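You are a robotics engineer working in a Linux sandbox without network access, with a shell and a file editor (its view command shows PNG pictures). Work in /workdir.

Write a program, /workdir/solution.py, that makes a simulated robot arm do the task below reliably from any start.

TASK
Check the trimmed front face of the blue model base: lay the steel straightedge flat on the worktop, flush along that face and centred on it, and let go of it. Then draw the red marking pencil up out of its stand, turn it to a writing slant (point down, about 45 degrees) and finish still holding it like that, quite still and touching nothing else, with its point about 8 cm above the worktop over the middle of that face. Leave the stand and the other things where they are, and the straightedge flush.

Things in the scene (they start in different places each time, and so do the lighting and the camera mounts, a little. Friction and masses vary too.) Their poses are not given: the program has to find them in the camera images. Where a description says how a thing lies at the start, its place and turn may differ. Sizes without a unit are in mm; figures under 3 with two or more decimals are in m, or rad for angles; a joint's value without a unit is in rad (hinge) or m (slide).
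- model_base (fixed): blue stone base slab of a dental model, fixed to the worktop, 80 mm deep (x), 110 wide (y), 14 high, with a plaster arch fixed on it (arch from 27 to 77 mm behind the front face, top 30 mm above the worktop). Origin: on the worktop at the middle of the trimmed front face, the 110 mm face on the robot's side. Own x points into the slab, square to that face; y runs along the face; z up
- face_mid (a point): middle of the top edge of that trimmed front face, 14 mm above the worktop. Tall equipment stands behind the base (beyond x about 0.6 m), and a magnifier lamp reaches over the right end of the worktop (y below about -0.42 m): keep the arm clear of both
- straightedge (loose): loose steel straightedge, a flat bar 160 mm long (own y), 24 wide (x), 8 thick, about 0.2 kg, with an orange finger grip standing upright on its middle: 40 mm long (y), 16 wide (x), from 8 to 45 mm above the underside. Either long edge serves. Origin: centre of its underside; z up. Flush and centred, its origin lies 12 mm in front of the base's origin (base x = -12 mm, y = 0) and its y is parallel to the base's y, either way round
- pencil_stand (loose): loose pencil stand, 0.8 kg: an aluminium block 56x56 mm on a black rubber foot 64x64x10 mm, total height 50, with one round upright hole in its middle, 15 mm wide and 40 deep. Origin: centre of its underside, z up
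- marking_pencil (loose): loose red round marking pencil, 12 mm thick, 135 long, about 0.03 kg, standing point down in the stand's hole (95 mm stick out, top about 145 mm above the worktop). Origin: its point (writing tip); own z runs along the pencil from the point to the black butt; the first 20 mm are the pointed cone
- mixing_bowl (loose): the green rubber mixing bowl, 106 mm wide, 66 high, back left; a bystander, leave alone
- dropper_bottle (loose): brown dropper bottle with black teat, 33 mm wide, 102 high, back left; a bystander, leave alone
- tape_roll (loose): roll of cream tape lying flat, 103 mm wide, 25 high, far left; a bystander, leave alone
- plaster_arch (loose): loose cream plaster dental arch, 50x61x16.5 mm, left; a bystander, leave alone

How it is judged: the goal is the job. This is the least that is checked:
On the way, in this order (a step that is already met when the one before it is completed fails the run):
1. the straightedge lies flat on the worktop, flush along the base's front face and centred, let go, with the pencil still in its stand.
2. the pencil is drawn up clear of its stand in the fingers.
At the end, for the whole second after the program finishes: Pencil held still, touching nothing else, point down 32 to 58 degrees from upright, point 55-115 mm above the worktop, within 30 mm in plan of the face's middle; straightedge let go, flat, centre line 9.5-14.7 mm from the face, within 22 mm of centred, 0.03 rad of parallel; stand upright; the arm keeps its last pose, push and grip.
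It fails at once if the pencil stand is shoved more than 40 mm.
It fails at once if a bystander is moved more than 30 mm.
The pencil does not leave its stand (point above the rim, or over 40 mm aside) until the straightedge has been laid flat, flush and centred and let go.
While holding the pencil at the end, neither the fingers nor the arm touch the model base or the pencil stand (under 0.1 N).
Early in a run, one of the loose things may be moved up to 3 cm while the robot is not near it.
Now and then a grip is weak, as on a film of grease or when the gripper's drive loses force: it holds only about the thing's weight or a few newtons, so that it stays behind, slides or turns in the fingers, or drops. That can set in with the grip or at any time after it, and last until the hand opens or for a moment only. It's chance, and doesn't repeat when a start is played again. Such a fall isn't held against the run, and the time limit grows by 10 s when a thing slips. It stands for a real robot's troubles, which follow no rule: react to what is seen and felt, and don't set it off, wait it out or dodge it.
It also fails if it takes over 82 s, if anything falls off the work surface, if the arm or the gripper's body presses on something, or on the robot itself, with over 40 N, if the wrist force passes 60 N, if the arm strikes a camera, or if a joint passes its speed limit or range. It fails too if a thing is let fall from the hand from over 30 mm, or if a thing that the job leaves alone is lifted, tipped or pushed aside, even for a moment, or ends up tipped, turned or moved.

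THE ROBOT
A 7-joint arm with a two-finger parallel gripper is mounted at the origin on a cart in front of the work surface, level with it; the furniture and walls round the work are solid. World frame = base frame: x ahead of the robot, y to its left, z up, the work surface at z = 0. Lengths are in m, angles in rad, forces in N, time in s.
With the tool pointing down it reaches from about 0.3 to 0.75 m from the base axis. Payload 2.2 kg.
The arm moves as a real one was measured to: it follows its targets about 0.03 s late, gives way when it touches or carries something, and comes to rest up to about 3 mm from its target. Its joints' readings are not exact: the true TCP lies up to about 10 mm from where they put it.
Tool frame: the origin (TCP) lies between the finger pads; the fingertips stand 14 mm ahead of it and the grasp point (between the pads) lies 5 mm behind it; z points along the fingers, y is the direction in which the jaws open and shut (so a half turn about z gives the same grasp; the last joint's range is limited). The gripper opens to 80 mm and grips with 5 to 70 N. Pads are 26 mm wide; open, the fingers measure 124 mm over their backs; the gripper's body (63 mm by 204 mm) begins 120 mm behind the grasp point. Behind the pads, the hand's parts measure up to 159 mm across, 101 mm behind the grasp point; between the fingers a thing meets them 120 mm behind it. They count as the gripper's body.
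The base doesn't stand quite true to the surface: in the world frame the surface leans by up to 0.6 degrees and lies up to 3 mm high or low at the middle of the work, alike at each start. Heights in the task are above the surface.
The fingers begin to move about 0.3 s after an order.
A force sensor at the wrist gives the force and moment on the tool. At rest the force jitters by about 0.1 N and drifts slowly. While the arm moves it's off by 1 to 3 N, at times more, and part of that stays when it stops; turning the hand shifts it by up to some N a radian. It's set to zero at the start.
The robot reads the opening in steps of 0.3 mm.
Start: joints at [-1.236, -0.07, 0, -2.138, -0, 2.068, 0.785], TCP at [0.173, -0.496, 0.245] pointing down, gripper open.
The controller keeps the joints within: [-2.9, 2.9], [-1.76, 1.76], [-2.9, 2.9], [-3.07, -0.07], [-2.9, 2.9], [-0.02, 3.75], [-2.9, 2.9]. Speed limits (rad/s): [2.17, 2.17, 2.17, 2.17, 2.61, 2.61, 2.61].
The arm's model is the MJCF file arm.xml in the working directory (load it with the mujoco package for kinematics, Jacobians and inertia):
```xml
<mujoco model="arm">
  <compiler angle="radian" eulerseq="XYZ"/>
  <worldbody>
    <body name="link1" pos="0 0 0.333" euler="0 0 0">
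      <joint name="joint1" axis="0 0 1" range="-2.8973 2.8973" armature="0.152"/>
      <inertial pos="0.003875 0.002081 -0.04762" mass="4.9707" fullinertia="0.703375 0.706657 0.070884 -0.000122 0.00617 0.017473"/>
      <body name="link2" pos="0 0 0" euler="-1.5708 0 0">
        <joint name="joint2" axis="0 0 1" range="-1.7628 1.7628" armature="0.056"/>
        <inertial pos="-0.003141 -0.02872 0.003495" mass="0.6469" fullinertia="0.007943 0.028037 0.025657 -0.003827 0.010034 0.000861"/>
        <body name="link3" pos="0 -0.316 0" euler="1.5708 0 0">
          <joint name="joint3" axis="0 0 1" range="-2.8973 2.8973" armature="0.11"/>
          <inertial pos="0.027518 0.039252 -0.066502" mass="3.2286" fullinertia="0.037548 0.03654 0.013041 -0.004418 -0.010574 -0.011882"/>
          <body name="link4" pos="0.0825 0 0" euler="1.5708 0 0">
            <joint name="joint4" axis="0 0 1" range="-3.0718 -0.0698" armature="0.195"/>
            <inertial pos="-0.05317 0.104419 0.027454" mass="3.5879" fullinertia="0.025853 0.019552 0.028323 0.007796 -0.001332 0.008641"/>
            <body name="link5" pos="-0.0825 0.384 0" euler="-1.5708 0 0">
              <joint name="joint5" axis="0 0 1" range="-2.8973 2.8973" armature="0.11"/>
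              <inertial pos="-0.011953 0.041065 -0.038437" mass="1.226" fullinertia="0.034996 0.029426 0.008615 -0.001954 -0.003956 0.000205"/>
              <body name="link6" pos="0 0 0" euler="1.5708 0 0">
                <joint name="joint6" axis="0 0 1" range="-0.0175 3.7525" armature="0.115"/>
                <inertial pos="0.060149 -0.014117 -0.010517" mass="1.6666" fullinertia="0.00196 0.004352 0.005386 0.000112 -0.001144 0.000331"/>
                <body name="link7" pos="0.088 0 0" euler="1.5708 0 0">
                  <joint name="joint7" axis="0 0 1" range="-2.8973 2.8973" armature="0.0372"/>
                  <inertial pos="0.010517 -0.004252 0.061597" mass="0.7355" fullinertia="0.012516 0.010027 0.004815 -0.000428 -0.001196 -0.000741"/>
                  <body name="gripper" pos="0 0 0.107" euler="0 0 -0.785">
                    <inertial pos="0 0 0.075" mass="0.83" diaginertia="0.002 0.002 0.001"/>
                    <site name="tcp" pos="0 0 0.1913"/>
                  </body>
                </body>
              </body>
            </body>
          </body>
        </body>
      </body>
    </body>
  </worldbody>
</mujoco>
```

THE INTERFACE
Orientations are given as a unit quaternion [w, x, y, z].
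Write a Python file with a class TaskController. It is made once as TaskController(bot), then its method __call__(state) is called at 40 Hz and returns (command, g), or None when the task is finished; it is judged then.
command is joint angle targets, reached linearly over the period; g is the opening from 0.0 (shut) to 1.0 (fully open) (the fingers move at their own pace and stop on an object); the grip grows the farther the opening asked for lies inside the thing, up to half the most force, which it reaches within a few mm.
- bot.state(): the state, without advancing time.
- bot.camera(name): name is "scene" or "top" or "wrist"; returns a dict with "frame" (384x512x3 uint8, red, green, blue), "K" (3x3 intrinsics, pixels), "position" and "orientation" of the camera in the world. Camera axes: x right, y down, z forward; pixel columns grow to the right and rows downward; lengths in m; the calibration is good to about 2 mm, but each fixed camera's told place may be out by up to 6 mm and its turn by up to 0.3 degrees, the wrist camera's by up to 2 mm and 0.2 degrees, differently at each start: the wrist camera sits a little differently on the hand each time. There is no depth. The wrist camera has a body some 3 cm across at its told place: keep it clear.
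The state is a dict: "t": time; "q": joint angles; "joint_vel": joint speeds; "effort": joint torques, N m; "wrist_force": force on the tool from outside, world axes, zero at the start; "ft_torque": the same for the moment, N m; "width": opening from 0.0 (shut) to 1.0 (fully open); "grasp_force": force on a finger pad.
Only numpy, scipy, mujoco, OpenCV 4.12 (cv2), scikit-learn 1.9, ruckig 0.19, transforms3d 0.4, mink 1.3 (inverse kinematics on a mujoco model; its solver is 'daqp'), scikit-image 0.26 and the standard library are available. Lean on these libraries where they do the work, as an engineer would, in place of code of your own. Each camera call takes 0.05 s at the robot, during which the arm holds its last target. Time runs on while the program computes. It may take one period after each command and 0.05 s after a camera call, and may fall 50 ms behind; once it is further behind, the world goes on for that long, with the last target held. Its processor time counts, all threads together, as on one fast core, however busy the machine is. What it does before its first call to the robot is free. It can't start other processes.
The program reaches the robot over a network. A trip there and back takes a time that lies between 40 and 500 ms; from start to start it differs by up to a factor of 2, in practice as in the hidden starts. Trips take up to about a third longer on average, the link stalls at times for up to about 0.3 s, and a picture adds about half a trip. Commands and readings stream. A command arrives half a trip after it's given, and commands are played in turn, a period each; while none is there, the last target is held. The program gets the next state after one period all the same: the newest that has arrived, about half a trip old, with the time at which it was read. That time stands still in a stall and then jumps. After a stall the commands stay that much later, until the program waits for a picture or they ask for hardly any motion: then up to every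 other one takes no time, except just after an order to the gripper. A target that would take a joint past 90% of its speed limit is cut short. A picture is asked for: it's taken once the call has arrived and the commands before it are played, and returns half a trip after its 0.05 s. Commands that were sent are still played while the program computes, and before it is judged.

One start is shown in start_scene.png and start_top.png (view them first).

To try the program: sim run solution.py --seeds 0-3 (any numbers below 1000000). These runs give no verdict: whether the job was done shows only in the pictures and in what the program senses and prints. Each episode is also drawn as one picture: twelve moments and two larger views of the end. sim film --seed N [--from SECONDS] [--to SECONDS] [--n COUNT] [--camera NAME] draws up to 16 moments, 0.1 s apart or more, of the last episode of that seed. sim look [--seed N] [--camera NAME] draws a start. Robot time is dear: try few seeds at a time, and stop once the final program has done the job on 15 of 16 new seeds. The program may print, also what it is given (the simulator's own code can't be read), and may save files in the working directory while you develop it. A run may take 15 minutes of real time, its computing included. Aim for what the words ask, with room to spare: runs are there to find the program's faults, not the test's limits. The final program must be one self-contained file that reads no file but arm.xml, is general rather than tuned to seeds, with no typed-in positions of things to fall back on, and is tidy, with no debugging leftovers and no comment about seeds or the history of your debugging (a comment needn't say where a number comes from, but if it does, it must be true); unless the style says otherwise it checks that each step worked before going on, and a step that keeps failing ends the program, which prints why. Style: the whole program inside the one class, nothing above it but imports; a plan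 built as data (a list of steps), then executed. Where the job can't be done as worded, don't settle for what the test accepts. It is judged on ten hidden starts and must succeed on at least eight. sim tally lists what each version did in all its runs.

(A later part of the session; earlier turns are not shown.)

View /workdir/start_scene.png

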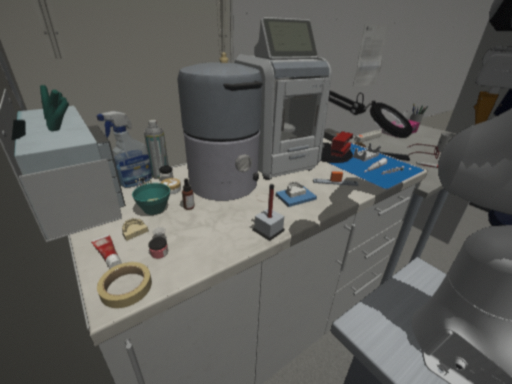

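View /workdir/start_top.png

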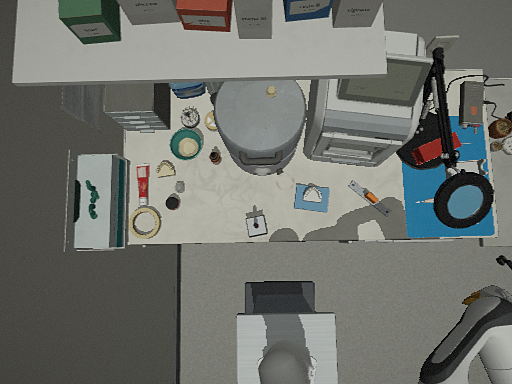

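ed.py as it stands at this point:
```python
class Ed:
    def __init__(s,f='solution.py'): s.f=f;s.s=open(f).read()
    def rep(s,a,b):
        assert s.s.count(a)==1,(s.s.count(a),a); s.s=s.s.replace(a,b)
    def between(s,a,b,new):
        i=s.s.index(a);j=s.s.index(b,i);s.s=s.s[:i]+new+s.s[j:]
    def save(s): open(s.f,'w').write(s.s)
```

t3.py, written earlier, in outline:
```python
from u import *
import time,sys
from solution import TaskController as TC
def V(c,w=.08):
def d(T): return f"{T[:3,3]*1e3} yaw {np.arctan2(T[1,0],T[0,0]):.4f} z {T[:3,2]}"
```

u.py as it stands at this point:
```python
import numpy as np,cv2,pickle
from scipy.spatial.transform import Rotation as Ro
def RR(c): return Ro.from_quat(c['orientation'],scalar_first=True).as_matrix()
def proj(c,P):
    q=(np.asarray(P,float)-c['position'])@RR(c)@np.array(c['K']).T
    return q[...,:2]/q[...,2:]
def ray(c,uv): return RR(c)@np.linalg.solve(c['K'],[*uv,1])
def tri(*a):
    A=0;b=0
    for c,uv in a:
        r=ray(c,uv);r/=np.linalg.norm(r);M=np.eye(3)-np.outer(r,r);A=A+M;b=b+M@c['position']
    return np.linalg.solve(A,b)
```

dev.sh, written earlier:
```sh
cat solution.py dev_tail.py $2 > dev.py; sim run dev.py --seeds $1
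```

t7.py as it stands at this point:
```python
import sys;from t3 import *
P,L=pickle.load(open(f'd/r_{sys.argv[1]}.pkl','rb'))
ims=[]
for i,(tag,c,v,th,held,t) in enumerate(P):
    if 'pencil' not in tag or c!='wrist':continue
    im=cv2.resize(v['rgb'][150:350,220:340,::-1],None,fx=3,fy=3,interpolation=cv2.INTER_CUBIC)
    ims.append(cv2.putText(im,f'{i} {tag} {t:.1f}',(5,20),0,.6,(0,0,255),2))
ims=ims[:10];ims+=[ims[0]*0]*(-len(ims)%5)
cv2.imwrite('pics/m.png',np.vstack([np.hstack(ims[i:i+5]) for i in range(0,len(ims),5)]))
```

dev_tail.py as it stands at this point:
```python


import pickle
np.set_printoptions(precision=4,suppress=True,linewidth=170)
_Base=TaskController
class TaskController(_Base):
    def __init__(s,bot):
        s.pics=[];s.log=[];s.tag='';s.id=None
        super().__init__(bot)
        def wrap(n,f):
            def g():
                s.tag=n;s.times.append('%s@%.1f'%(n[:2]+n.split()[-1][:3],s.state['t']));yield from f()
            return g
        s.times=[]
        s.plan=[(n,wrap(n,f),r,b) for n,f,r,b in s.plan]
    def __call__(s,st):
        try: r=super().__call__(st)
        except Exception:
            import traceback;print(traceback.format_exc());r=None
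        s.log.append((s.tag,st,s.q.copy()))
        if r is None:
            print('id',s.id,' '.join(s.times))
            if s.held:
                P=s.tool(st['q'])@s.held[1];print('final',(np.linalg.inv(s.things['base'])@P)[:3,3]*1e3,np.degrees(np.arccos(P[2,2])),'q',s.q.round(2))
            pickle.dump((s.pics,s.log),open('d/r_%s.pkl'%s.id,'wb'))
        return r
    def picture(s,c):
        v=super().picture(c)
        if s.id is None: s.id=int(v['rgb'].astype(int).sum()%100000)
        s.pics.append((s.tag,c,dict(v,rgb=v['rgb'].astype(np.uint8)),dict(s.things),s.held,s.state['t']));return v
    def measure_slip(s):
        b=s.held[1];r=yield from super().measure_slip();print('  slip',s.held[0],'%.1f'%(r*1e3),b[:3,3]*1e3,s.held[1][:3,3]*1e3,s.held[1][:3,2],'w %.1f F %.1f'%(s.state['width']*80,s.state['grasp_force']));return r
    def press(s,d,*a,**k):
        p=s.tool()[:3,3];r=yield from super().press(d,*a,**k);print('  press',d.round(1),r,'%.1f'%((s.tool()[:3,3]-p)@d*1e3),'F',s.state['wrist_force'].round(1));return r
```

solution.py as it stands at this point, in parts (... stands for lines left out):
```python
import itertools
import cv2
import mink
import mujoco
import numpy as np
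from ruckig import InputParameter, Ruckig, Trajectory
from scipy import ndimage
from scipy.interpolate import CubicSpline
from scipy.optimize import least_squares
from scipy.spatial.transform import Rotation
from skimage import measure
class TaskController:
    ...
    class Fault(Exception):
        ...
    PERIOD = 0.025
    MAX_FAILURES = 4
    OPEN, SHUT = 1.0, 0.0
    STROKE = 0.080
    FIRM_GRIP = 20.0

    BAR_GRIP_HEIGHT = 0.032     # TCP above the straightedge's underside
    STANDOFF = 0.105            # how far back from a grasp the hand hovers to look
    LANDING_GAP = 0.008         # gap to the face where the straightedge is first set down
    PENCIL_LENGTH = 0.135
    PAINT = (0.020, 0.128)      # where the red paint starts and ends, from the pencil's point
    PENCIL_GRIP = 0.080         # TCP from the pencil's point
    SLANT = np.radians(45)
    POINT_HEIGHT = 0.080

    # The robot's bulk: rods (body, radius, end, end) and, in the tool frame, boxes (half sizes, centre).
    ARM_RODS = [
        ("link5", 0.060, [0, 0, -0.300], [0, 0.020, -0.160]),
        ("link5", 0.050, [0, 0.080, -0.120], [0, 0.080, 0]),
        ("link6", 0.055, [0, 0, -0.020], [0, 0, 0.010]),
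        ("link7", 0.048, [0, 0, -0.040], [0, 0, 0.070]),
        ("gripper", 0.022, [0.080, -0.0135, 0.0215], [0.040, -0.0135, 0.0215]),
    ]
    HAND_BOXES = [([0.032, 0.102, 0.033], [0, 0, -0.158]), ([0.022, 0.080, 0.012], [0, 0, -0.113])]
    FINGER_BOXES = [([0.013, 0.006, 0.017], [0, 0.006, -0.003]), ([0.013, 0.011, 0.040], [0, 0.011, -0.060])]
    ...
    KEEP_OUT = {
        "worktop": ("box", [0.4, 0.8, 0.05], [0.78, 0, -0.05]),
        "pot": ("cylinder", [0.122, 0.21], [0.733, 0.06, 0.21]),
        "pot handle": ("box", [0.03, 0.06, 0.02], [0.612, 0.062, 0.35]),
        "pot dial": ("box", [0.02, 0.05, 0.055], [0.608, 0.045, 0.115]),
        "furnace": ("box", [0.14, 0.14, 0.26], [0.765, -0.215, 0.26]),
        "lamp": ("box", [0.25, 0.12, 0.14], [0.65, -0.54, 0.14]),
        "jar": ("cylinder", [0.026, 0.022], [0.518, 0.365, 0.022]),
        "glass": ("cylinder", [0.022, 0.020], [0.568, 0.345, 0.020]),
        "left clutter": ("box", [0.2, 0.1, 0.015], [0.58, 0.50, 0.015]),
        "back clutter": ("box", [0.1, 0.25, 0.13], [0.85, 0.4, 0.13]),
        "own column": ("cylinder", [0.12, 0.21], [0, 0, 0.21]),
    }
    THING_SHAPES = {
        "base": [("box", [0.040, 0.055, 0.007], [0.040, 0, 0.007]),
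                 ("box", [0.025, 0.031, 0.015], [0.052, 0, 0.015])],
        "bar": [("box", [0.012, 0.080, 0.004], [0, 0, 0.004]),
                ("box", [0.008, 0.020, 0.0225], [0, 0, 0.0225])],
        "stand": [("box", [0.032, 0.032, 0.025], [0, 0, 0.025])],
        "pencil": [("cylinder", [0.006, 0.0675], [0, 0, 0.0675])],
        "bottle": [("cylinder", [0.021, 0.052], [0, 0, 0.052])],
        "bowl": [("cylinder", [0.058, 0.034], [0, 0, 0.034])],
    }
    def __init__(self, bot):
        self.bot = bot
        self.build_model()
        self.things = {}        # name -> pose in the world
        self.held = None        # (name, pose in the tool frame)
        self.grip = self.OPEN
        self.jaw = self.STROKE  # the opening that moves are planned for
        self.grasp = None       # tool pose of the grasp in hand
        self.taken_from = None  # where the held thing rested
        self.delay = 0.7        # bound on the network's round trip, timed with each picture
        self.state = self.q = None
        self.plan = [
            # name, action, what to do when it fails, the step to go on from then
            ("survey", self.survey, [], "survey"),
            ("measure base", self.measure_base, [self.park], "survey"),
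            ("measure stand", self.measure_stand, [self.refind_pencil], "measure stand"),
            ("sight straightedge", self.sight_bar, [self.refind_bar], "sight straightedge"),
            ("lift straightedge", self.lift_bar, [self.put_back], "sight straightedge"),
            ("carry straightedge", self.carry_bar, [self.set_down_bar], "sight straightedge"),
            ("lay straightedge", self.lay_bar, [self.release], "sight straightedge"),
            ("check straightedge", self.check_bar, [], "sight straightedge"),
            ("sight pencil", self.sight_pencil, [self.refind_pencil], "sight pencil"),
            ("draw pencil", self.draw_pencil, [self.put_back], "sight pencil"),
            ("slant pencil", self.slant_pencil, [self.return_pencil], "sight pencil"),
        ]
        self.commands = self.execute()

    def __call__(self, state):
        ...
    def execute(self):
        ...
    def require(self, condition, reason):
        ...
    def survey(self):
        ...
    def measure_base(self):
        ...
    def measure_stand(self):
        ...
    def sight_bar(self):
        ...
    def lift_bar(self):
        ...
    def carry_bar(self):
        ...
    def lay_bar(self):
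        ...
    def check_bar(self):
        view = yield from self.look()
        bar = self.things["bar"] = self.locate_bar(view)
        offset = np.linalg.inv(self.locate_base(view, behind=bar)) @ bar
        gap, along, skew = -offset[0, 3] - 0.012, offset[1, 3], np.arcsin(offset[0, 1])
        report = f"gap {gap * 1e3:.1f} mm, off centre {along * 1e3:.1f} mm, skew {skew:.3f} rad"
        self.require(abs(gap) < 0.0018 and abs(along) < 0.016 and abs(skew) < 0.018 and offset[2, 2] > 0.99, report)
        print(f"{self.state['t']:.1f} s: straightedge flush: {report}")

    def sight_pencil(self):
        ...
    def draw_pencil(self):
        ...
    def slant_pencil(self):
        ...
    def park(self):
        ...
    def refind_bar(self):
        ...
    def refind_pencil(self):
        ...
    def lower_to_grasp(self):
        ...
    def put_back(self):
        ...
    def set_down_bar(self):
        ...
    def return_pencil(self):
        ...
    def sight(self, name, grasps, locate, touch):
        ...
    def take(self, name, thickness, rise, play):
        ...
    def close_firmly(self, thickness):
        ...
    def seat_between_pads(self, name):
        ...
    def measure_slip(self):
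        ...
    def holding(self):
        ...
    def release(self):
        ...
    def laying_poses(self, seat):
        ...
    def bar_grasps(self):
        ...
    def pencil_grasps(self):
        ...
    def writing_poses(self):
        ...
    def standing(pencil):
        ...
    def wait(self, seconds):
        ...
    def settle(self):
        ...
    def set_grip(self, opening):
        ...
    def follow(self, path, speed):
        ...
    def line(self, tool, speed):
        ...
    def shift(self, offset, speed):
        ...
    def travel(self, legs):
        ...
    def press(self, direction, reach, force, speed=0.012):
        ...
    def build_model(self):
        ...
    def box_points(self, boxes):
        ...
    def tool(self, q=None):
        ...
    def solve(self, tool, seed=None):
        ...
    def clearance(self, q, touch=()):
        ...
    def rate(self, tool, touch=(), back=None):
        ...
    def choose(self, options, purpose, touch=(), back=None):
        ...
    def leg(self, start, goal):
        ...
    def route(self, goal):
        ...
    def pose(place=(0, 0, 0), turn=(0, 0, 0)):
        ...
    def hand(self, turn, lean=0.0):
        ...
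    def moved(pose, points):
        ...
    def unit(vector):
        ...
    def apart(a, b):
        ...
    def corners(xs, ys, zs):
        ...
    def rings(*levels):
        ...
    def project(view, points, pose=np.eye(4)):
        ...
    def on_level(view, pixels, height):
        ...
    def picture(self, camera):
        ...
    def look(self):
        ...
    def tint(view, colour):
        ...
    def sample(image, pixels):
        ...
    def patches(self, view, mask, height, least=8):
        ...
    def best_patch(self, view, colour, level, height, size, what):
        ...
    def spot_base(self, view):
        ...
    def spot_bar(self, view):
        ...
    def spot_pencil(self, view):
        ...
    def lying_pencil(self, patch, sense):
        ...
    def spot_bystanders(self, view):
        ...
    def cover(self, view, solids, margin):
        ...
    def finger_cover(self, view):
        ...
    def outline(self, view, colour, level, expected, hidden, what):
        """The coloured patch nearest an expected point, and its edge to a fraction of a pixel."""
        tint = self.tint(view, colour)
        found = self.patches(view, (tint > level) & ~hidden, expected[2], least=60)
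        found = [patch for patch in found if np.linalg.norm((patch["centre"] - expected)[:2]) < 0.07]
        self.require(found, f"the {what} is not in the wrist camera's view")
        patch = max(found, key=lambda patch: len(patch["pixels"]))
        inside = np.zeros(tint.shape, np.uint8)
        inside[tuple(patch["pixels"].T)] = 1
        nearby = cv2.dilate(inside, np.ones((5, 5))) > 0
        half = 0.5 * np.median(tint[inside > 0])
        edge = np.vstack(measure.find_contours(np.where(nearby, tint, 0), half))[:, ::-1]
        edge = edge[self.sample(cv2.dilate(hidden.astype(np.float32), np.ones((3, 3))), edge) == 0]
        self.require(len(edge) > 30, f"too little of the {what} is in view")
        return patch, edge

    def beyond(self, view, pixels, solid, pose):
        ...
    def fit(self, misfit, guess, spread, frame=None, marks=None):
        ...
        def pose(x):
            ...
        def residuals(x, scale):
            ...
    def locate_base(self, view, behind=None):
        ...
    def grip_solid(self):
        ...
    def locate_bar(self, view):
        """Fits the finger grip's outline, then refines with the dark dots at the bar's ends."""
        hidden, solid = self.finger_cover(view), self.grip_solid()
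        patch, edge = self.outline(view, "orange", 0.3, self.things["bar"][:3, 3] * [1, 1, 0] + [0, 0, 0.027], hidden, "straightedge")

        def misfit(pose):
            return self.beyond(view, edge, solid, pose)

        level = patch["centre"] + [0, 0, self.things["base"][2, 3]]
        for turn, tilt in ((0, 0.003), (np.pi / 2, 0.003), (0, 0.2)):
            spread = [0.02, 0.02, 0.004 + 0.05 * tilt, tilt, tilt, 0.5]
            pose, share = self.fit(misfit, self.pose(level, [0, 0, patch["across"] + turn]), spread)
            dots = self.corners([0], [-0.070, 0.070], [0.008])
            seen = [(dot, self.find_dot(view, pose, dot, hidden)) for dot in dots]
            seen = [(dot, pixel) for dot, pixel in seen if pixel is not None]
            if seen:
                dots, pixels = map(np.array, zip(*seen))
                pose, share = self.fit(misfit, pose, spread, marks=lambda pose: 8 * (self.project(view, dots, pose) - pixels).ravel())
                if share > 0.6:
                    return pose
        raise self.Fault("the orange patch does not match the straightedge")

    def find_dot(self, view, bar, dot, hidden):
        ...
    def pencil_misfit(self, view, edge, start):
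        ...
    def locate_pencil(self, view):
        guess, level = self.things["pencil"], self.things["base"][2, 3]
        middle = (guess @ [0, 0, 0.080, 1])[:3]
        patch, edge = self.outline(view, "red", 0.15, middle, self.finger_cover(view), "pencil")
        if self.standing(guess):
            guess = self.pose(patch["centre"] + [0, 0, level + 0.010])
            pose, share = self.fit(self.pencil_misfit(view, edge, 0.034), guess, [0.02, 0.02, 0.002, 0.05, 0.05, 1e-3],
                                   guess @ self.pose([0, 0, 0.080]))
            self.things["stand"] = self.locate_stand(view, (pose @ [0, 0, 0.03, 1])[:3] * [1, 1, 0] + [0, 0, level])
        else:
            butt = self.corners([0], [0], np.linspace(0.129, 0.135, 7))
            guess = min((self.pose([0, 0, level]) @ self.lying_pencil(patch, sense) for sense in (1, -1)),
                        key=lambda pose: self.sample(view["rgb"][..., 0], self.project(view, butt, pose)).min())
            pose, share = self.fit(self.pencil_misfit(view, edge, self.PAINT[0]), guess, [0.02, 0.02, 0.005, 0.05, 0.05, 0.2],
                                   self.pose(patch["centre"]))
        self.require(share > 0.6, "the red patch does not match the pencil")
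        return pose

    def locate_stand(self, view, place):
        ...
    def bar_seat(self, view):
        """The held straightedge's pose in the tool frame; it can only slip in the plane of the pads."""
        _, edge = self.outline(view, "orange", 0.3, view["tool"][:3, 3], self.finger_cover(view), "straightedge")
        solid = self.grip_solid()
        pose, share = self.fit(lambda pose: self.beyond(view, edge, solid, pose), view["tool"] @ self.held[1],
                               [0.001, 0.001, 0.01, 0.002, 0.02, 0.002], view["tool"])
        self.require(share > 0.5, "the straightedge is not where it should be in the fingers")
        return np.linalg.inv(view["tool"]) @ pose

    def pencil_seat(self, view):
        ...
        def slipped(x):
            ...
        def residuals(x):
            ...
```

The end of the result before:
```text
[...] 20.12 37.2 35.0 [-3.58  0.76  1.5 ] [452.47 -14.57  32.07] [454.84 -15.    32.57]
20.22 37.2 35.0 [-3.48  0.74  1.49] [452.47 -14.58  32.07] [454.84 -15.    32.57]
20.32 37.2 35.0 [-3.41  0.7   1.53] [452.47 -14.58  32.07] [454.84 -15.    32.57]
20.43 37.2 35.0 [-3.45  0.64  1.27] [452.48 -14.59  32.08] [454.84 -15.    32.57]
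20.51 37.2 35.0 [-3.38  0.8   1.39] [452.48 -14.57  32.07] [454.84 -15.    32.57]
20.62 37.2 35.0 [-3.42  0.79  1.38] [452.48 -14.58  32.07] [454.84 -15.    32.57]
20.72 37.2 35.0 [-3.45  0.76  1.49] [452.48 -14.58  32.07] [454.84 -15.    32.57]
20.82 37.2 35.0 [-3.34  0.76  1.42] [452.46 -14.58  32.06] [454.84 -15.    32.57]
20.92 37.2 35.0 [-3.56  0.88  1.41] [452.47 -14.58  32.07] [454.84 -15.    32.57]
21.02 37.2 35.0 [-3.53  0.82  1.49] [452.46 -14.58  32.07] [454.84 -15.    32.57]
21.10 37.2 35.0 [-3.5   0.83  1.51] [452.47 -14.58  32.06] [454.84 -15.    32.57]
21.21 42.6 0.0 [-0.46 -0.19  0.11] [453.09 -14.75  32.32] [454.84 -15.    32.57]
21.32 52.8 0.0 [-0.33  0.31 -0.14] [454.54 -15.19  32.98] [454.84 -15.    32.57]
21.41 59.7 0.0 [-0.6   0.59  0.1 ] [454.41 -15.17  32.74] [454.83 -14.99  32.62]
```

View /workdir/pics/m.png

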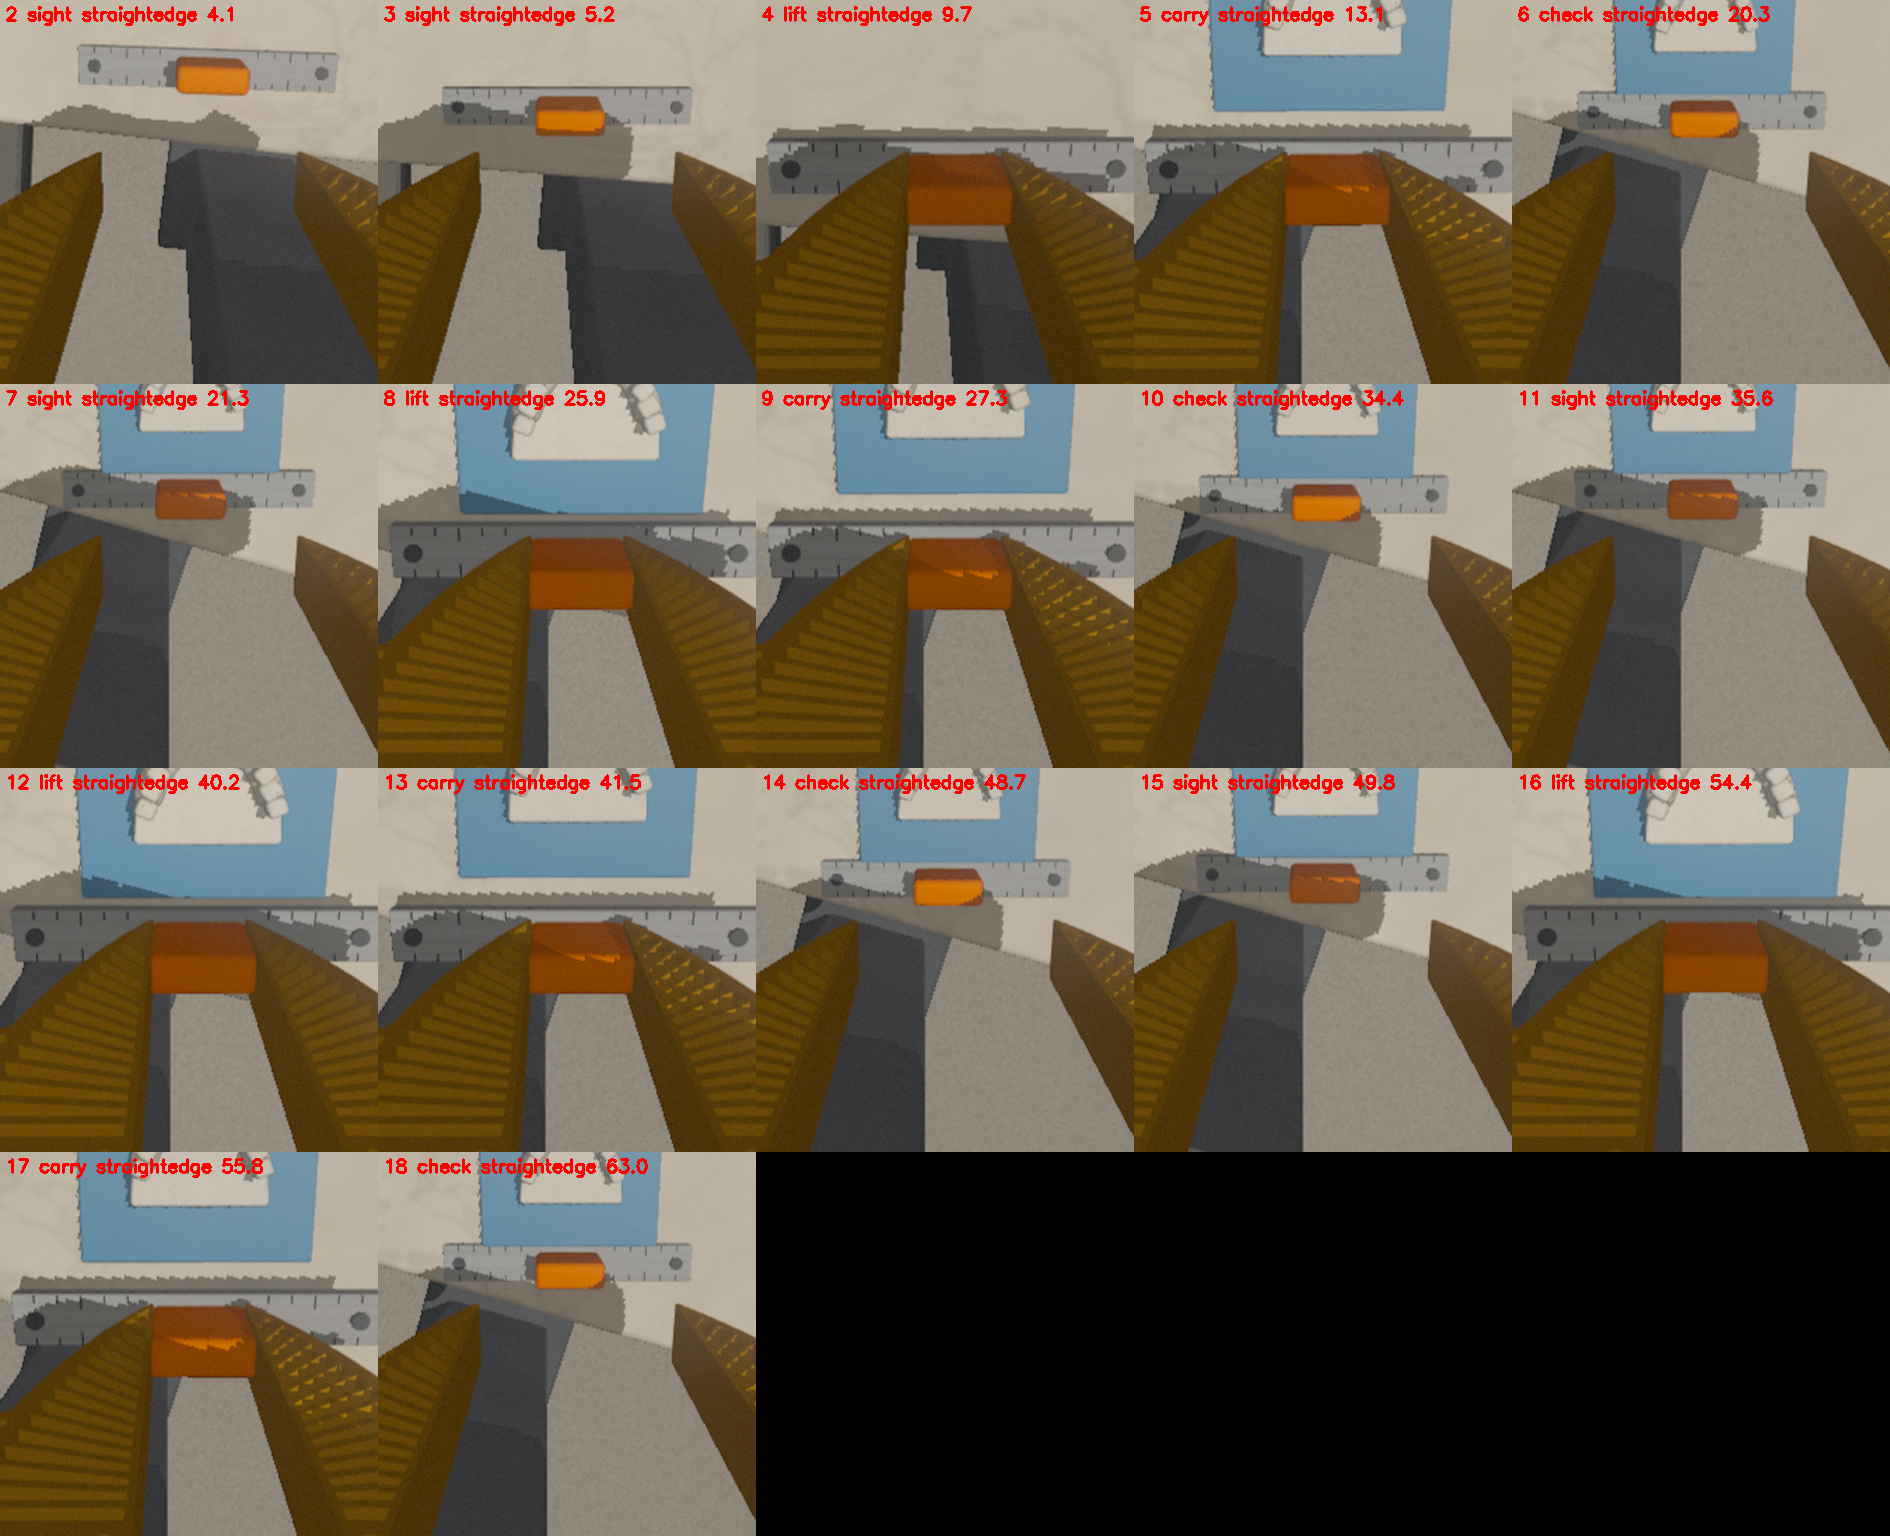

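```bash
cd /workdir; python - <<'E'
from ed import Ed
e=Ed()
e.rep('half = 0.5 * np.median(tint[inside > 0])','half = max(0.5 * np.percentile(tint[inside > 0], 30), 0.8 * level)')
e.s=e.s.replace('"orange", 0.3,','"orange", 0.22,')
e.save()
E
cat > t9.py <<'E'
import sys;from t3 import *
ims=[]
for id_ in sys.argv[1:]:
  P,L=pickle.load(open(f'd/r_{id_}.pkl','rb'))
  for i,(tag,c,v,th,held,t) in enumerate(P[:10]):
    if 'straight' not in tag or c!='wrist':continue
    v=dict(v,rgb=v['rgb'].astype(np.float32));s.things=dict(th);s.held=held
    try:
        if held: T=v['tool']@s.bar_seat(v);print(id_,i,tag,held[1][:3,3]*1e3,(np.linalg.inv(v['tool'])@T)[:3,3]*1e3);T=v['tool']@held[1]
        else:
            T=s.locate_bar(v);print(id_,i,tag,d(T))
            if 'check' in tag: print('   base',d(s.locate_base(v,T)),'was',d(th['base']))
    except s.Fault as e: print(id_,i,tag,e);continue
    p=s.project(v,s.grip_solid(),T);c0=p.mean(0).astype(int)-[45,35]
    im=cv2.resize(v['rgb'][c0[1]:c0[1]+70,c0[0]:c0[0]+90,::-1].astype(np.uint8),None,fx=4,fy=4,interpolation=cv2.INTER_NEAREST)
    cv2.polylines(im,[cv2.convexHull(((p-c0+.5)*4).astype(np.int32))],True,(0,255,0));ims.append(im)
ims+=[ims[0]*0]*(-len(ims)%5)
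cv2.imwrite('pics/m.png',np.vstack([np.hstack(ims[i:i+5]) for i in range(0,len(ims),5)]))
E
python t9.py 8389 15487 44880; python -c "
from u import *
P,L=pickle.load(open('d/r_15487.pkl','rb'))
P2,L=pickle.load(open('d/r_44880.pkl','rb'))
cv2.imwrite('pics/m2.png',np.hstack([cv2.resize(p[2]['rgb'][130:384,230:330,::-1],None,fx=3,fy=3) for p in P[-3:]+P2[-2:]]))"
```

View /workdir/pics/m.png

View /workdir/pics/m2.png

```text
     share 1.00     share 1.008389 2 sight straightedge [435.2848 192.3287   4.0949] yaw 0.0676 z [0.013  0.0013 0.9999]
     share 1.00     share 1.008389 3 sight straightedge [435.4415 192.5346   4.5155] yaw 0.0669 z [ 0.0106 -0.0005  0.9999]
     share 1.008389 4 lift straightedge [-0.281   0.     31.0224] [-2.5585 -0.0004 33.6068]
     share 1.008389 5 carry straightedge [-2.9968  0.0003 34.047 ] [-2.8372 -0.0088 33.869 ]
     share 1.00     share 1.008389 6 check straightedge [419.5937 -40.7084   3.0172] yaw 0.2809 z [0.0068 0.0016 1.    ]
     share 1.00   base [431.5663 -37.9553  -0.4645] yaw 0.2794 z [ 0.0004 -0.0001  1.    ] was [431.0999 -38.612   -2.0706] yaw 0.2798 z [ 0.0001 -0.0002  1.    ]
     share 1.00     share 1.008389 7 sight straightedge [419.7359 -40.6084   3.6767] yaw 0.2800 z [0.0096 0.0011 1.    ]
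     share 1.008389 8 lift straightedge [-0.0764  0.     31.0449] [-2.3229  0.0051 33.0727]
     share 1.008389 9 carry straightedge [-2.8982  0.0055 33.5298] [-2.6869  0.0048 33.3507]
     share 1.00     share 1.0015487 2 sight straightedge [538.9553 128.5571   2.0556] yaw -0.0373 z [0.0031 0.0021 1.    ]
     share 1.0015487 3 lift straightedge [-7.6261  0.     30.0723] [-8.7167  0.0054 31.1663]
     share 1.0015487 4 carry straightedge [-8.9092  0.0051 31.3247] [-8.7444  0.0117 31.1845]
     share 1.00     share 1.0015487 5 sight straightedge [443.3356 -10.6128   3.6129] yaw -0.3363 z [ 0.0107 -0.0031  0.9999]
     share 1.0015487 6 lift straightedge [-0.4     0.     31.1074] [-2.7872 -0.0025 33.7815]
     share 1.0015487 7 carry straightedge [-2.7993 -0.0026 33.7943] [-2.8343 -0.0074 34.2448]
     share 1.00     share 1.0015487 8 check straightedge [445.3934 -11.8424   3.6833] yaw -0.3350 z [ 0.0135 -0.0042  0.9999]
     share 1.00   base [456.8955 -15.6626   0.8659] yaw -0.3346 z [0.0002 0.0001 1.    ] was [456.6855 -15.6456   0.0059] yaw -0.3364 z [0.     0.0001 1.    ]
     share 1.00     share 1.0044880 2 sight straightedge [555.5142 224.3439   2.3906] yaw 0.4352 z [-0.0062 -0.0018  1.    ]
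     share 1.0044880 3 lift straightedge [-7.5543  0.     30.1371] [-9.2951  0.0061 31.9654]
     share 1.0044880 4 carry straightedge [-9.4235  0.006  32.067 ] [-9.4117  0.0098 32.2131]
     share 1.00     share 1.0044880 5 check straightedge [490.0517 -58.9873   2.0388] yaw -0.2900 z [0.0038 0.0015 1.    ]
     share 1.00   base [501.4494 -61.8913  -0.5943] yaw -0.2891 z [ 0.0003 -0.0001  1.    ] was [501.5384 -61.9765  -0.7928] yaw -0.2910 z [ 0.0002 -0.0001  1.    ]
```

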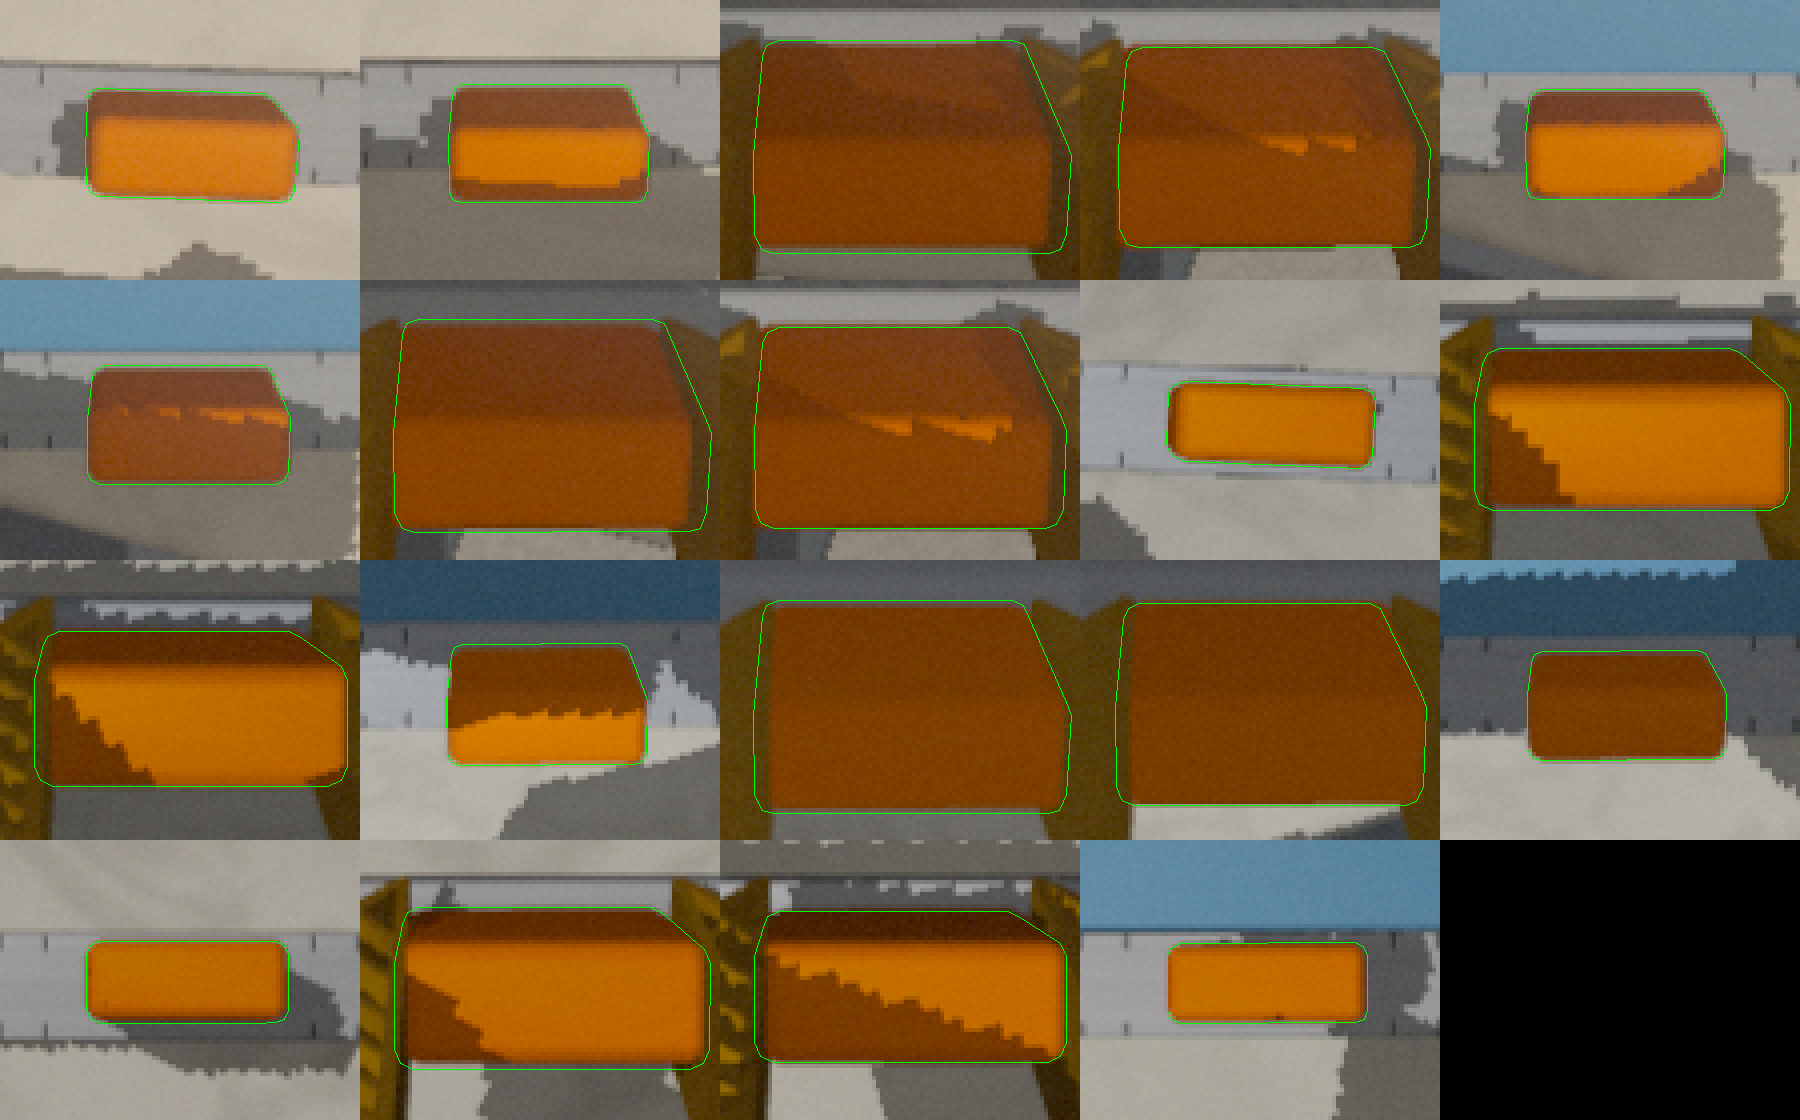

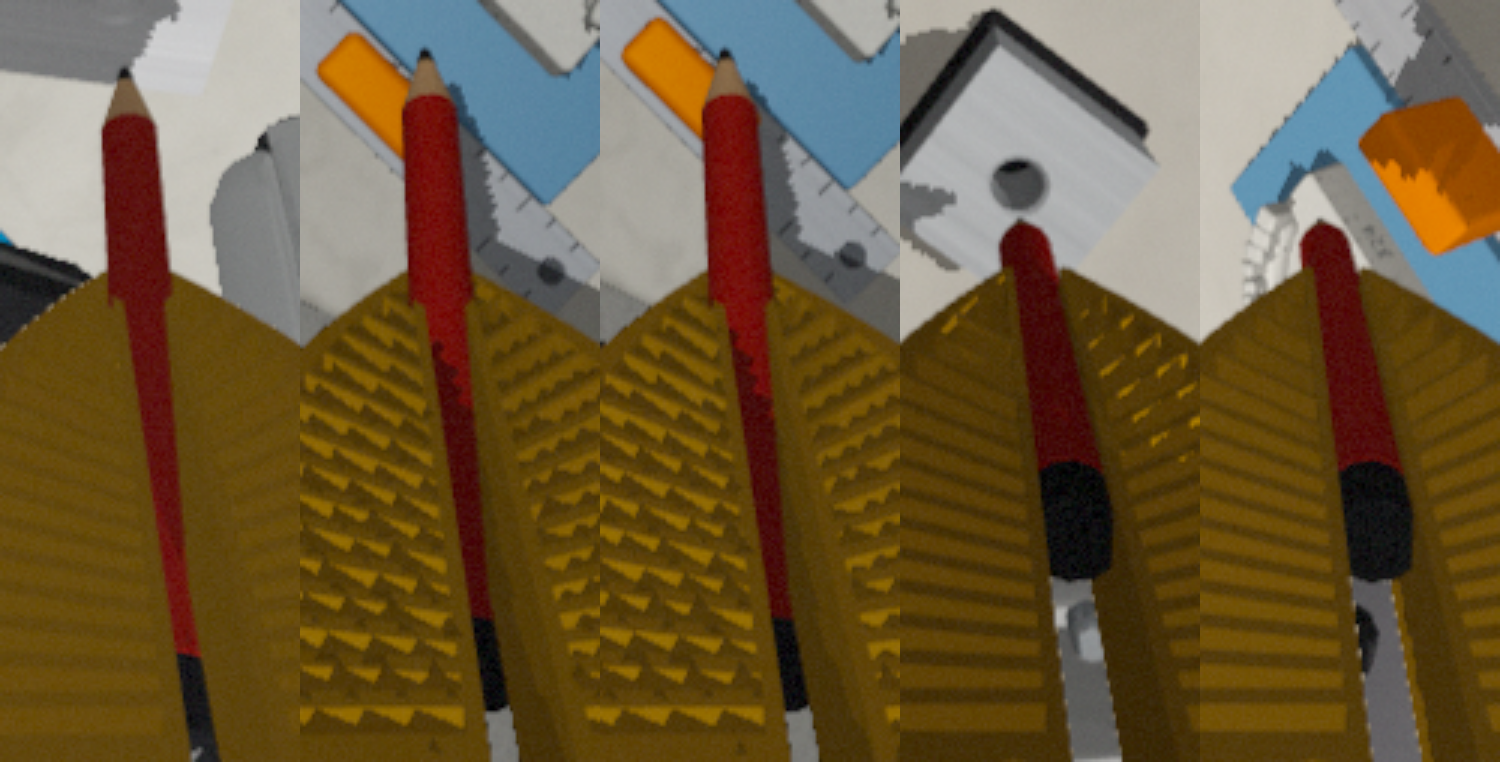

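```bash
cd /workdir; python - <<'E'
from ed import Ed
e=Ed()
e.rep('[-0.070, 0.070]','[-0.071, 0.071]')
e.rep('PAINT = (0.020, 0.128)','PAINT = (0.020, 0.126)')
e.rep('np.linspace(0.129, 0.135, 7)','np.linspace(self.PAINT[1], self.PENCIL_LENGTH, 7)')
e.rep('[0.001, 0.001, 0.01, 0.002, 0.02, 0.002]','[0.002, 0.001, 0.01, 0.002, 0.004, 0.002]')
e.rep('self.lay_bar, [self.release], "sight straightedge")','self.lay_bar, [self.release], "check straightedge")')
e.rep('abs(gap) < 0.0018','abs(gap) < 0.0015')
e.save()
e=Ed('dev_tail.py')
e.rep("            print('id'","            s.tag='end';s.picture('top');s.picture('scene')\n            print('id'")
e.rep("print('  press',d.round(1),r,'%.1f'%((s.tool()[:3,3]-p)@d*1e3),'F',s.state['wrist_force'].round(1))","(r or a[0]!=.012) and print('  press',d.round(1),r,'%.1f'%((s.tool()[:3,3]-p)@d*1e3),'F',s.state['wrist_force'].round(1))")
e.rep("b[:3,3]*1e3,s.held[1][:3,3]*1e3,s.held[1][:3,2],","(b[:3,3]*1e3).round(),(s.held[1][:3,3]*1e3).round(),")
e.save()
E
python t9.py 8389 15487 44880 | grep -A1 -E 'check|lift'|cut -c1-150; sh dev.sh 12; sh dev.sh 22-23; sh dev.sh 27; sh dev.sh 32
```

```text
     share 1.008389 4 lift straightedge [-0.281   0.     31.0224] [-4.56   -0.0006 39.9642]
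     share 1.008389 5 carry straightedge [-2.9968  0.0003 34.047 ] [-2.6954 -0.0087 33.4237]
     share 1.00     share 1.008389 6 check straightedge [418.7181 -41.1072  -0.9839] yaw 0.2810 z [0.005  0.0009 1.    ]
     share 1.00   base [431.5663 -37.9553  -0.4645] yaw 0.2794 z [ 0.0004 -0.0001  1.    ] was [431.0999 -38.612   -2.0706] yaw 0.2798 z [ 0.0001 -0.0
--
     share 1.008389 8 lift straightedge [-0.0764  0.     31.0449] [-4.2734  0.0057 39.2762]
     share 1.008389 9 carry straightedge [-2.8982  0.0055 33.5298] [-2.4987  0.0048 32.7597]
--
     share 1.0015487 3 lift straightedge [-7.6261  0.     30.0723] [-10.6561   0.0057  36.4857]
     share 1.0015487 4 carry straightedge [-8.9092  0.0051 31.3247] [-8.4553  0.0117 30.3935]
--
     share 1.0015487 6 lift straightedge [-0.4     0.     31.1074] [-4.9028 -0.0027 40.4806]
     share 1.0015487 7 carry straightedge [-2.7993 -0.0026 33.7943] [-2.8715 -0.0074 34.3624]
     share 1.00     share 1.0015487 8 check straightedge [444.4392 -11.6856  -0.35  ] yaw -0.3351 z [ 0.0128 -0.0043  0.9999]
     share 1.00   base [456.8955 -15.6626   0.8659] yaw -0.3346 z [0.0002 0.0001 1.    ] was [456.6855 -15.6456   0.0059] yaw -0.3364 z [0.     0.0001
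--
     share 1.0044880 3 lift straightedge [-7.5543  0.     30.1371] [-12.5346   0.0065  40.8113]
     share 1.0044880 4 carry straightedge [-9.4235  0.006  32.067 ] [-9.3953  0.0098 32.1684]
     share 1.00     share 1.0044880 5 check straightedge [490.024  -59.1586  -2.2239] yaw -0.2900 z [0.0046 0.002  1.    ]
     share 1.00   base [501.4489 -61.8901  -0.589 ] yaw -0.2892 z [ 0.0003 -0.0001  1.    ] was [501.5384 -61.9765  -0.7928] yaw -0.2910 z [ 0.0002 -0
seed 12: ran (42.21 s, 1.07 s of it while the program computed)
  peaks (forces smoothed over 0.04 s; joint_speed as a share of its limit): {'wrist_N': 5.86, 'joint_speed': 0.76}
  printed:
      slip bar 7.5 [ 8.  0. 30.] [ 4. -0. 36.] w 37.5 F 35.0
    12.4 s: 'lift straightedge' failed: the bar slid 7 mm in the fingers
      press [ 0.  0. -1.] False 20.0 F [-6.1 -1.3 12.8]
      slip bar 6.6 [ 8.  0. 30.] [ 4.  0. 35.] w 37.5 F 35.0
    21.8 s: 'lift straightedge' failed: the bar slid 7 mm in the fingers
      press [ 0.  0. -1.] False 20.0 F [-0.9 -0.8  0.6]
      slip bar 6.0 [ 8.  0. 30.] [ 4. -0. 35.] w 37.5 F 35.0
    31.0 s: 'lift straightedge' failed: the bar slid 6 mm in the fingers
      press [ 0.  0. -1.] False 20.0 F [ 0.  -0.  -1.7]
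      slip bar 5.7 [ 8.  0. 30.] [ 4.  0. 35.] w 37.2 F 35.0
    40.3 s: 'lift straightedge' failed: the bar slid 6 mm in the fingers
    Giving up at 'lift straightedge': it keeps failing
    id 67933 susur@0.0 mebas@0.2 mesta@2.5 sistr@2.5 listr@7.8 sistr@16.0 listr@17.3 sistr@25.3 listr@26.5 sistr@34.6 listr@35.8
    final [103.4616 354.7175  14.6221] 0.5448498183532265 q [ 0.51  0.48 -0.1  -1.96 -0.32  2.53 -1.01]
seed 12 drawn, picture: /workdir/pics/film_9_12.png
1 run
seed 22: ran (34.76 s, 1.41 s of it while the program computed)
  peaks (forces smoothed over 0.04 s; joint_speed as a share of its limit): {'wrist_N': 8.19, 'joint_speed': 0.7}
  printed:
      slip bar 3.9 [-7.  0. 31.] [-10.  -0.  33.] w 37.5 F 35.0
      slip bar 0.5 [-10.  -0.  33.] [-10.   0.  34.] w 37.5 F 35.0
      press [-0. -0. -1.] True 12.3 F [-1.2  0.4  3.6]
      press [ 1.   0.1 -0. ] True 13.6 F [-2.8 -1.4  2.9]
    21.3 s: straightedge flush: gap -0.2 mm, off centre -0.5 mm, skew -0.003 rad
      slip pencil 5.2 [ 6.  0. 79.] [ 6. -0. 74.] w 9.2 F 35.0
      slip pencil 0.0 [ 6. -0. 74.] [ 5. -0. 74.] w 9.2 F 35.0
    33.0 s: done
    id 80242 susur@0.0 mebas@0.2 mesta@2.5 sistr@2.5 listr@5.0 castr@9.4 lastr@12.7 chstr@20.8 sipen@21.3 drpen@24.4 slpen@29.6
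    final [ 0.5631  1.1181 78.6018] 44.752296436209456 q [ 0.42 -0.04 -0.09 -2.56 -0.96  2.1  -1.46]
seed 23: ran (52.13 s, 1.36 s of it while the program computed)
  peaks (forces smoothed over 0.04 s; joint_speed as a share of its limit): {'wrist_N': 16.0, 'joint_speed': 0.7}
  printed:
      slip bar 6.2 [ 1.  0. 31.] [-3.  0. 36.] w 37.5 F 35.0
    10.1 s: 'lift straightedge' failed: the bar slid 6 mm in the fingers
      press [ 0.  0. -1.] False 20.0 F [-0.4 -0.1 -1.6]
      slip bar 6.2 [ 1.  0. 31.] [-3.  0. 36.] w 37.5 F 35.0
    18.9 s: 'lift straightedge' failed: the bar slid 6 mm in the fingers
      press [ 0.  0. -1.] False 20.0 F [-0.6 -0.2 -1.5]
      slip bar 6.2 [ 1.  0. 31.] [-3.  0. 36.] w 37.5 F 35.0
    27.6 s: 'lift straightedge' failed: the bar slid 6 mm in the fingers
      press [ 0.  0. -1.] False 20.0 F [-0.2 -0.7 -2. ]
      slip bar 4.9 [ 1.  0. 31.] [-2.  0. 35.] w 37.5 F 35.0
      slip bar 3.3 [-2.  0. 35.] [-4.  0. 38.] w 37.5 F 35.0
    39.4 s: 'carry straightedge' failed: the straightedge slid 3 mm in the fingers
      press [ 0.  0. -1.] True 38.8 F [-1.5 -0.3  3.2]
      slip bar 8.3 [ 1.  0. 31.] [-3.  0. 38.] w 37.5 F 35.0
    50.4 s: 'lift straightedge' failed: the bar slid 8 mm in the fingers
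    Giving up at 'lift straightedge': it keeps failing
    id 56418 susur@0.0 mebas@0.2 mesta@2.9 sistr@2.9 listr@5.8 sistr@13.6 listr@14.7 sistr@22.3 listr@23.5 sistr@30.9 listr@32.1 castr@36.3 sistr@44.8 listr@46.1
    final [-18.1833   0.2072  12.6883] 0.30703884508630164 q [ 0.05  0.05 -0.   -2.57  0.    2.63 -2.04]
seed 22 drawn, picture: /workdir/pics/film_11_22.png
seed 23 drawn, picture: /workdir/pics/film_11_23.png
2 run
seed 27: ran (48.31 s, 1.82 s of it while the program computed)
  peaks (forces smoothed over 0.04 s; joint_speed as a share of its limit): {'wrist_N': 8.97, 'joint_speed': 0.76}
  printed:
    7.1 s: 'sight straightedge' failed: the orange patch does not match the straightedge
      slip bar 5.5 [-7.  0. 31.] [-11.  -0.  35.] w 37.5 F 35.1
    17.3 s: 'lift straightedge' failed: the bar slid 6 mm in the fingers
      press [ 0.  0. -1.] False 20.0 F [-2.6  0.6 15.2]
    28.5 s: 'lift straightedge' failed: the straightedge is not where it should be in the fingers
      press [ 0.  0. -1.] False 20.0 F [-0.3  0.2 -1.8]
    37.5 s: 'lift straightedge' failed: the straightedge is not where it should be in the fingers
      press [ 0.  0. -1.] False 20.0 F [-2.3 -0.4  5.7]
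    46.5 s: 'lift straightedge' failed: the straightedge is not where it should be in the fingers
    Giving up at 'lift straightedge': it keeps failing
    id 78589 susur@0.0 mebas@0.2 mesta@2.4 sistr@2.4 sistr@8.7 listr@12.8 sistr@20.9 listr@24.1 sistr@31.9 listr@32.9 sistr@41.0 listr@42.1
    final [-33.1469 380.9711  18.6747] 0.49549121112885725 q [ 0.33  0.29 -0.   -2.23 -0.    2.51  0.01]
seed 27 drawn, picture: /workdir/pics/film_12_27.png
1 run
seed 32: ran (29.85 s, 1.13 s of it while the program computed)
  peaks (forces smoothed over 0.04 s; joint_speed as a share of its limit): {'wrist_N': 12.9, 'joint_speed': 0.76}
  printed:
      slip bar 1.4 [-15.   0.  27.] [-16.   0.  28.] w 37.5 F 35.0
      slip bar 1.2 [-16.   0.  28.] [-17.   0.  29.] w 37.5 F 35.0
      press [-0. -0. -1.] True 11.3 F [0.4 0.6 0.6]
      press [ 1.  -0.1 -0. ] True 9.7 F [-3.6 -0.1  4.4]
    27.4 s: 'lay straightedge' failed: a straight move leaves the arm's reach
    Giving up at 'lay straightedge': a straight move leaves the arm's reach
    id 68287 susur@0.0 mebas@0.2 mesta@2.7 sistr@5.1 listr@11.4 castr@15.7 lastr@21.9
seed 32 drawn, picture: /workdir/pics/film_13_32.png
1 run
```

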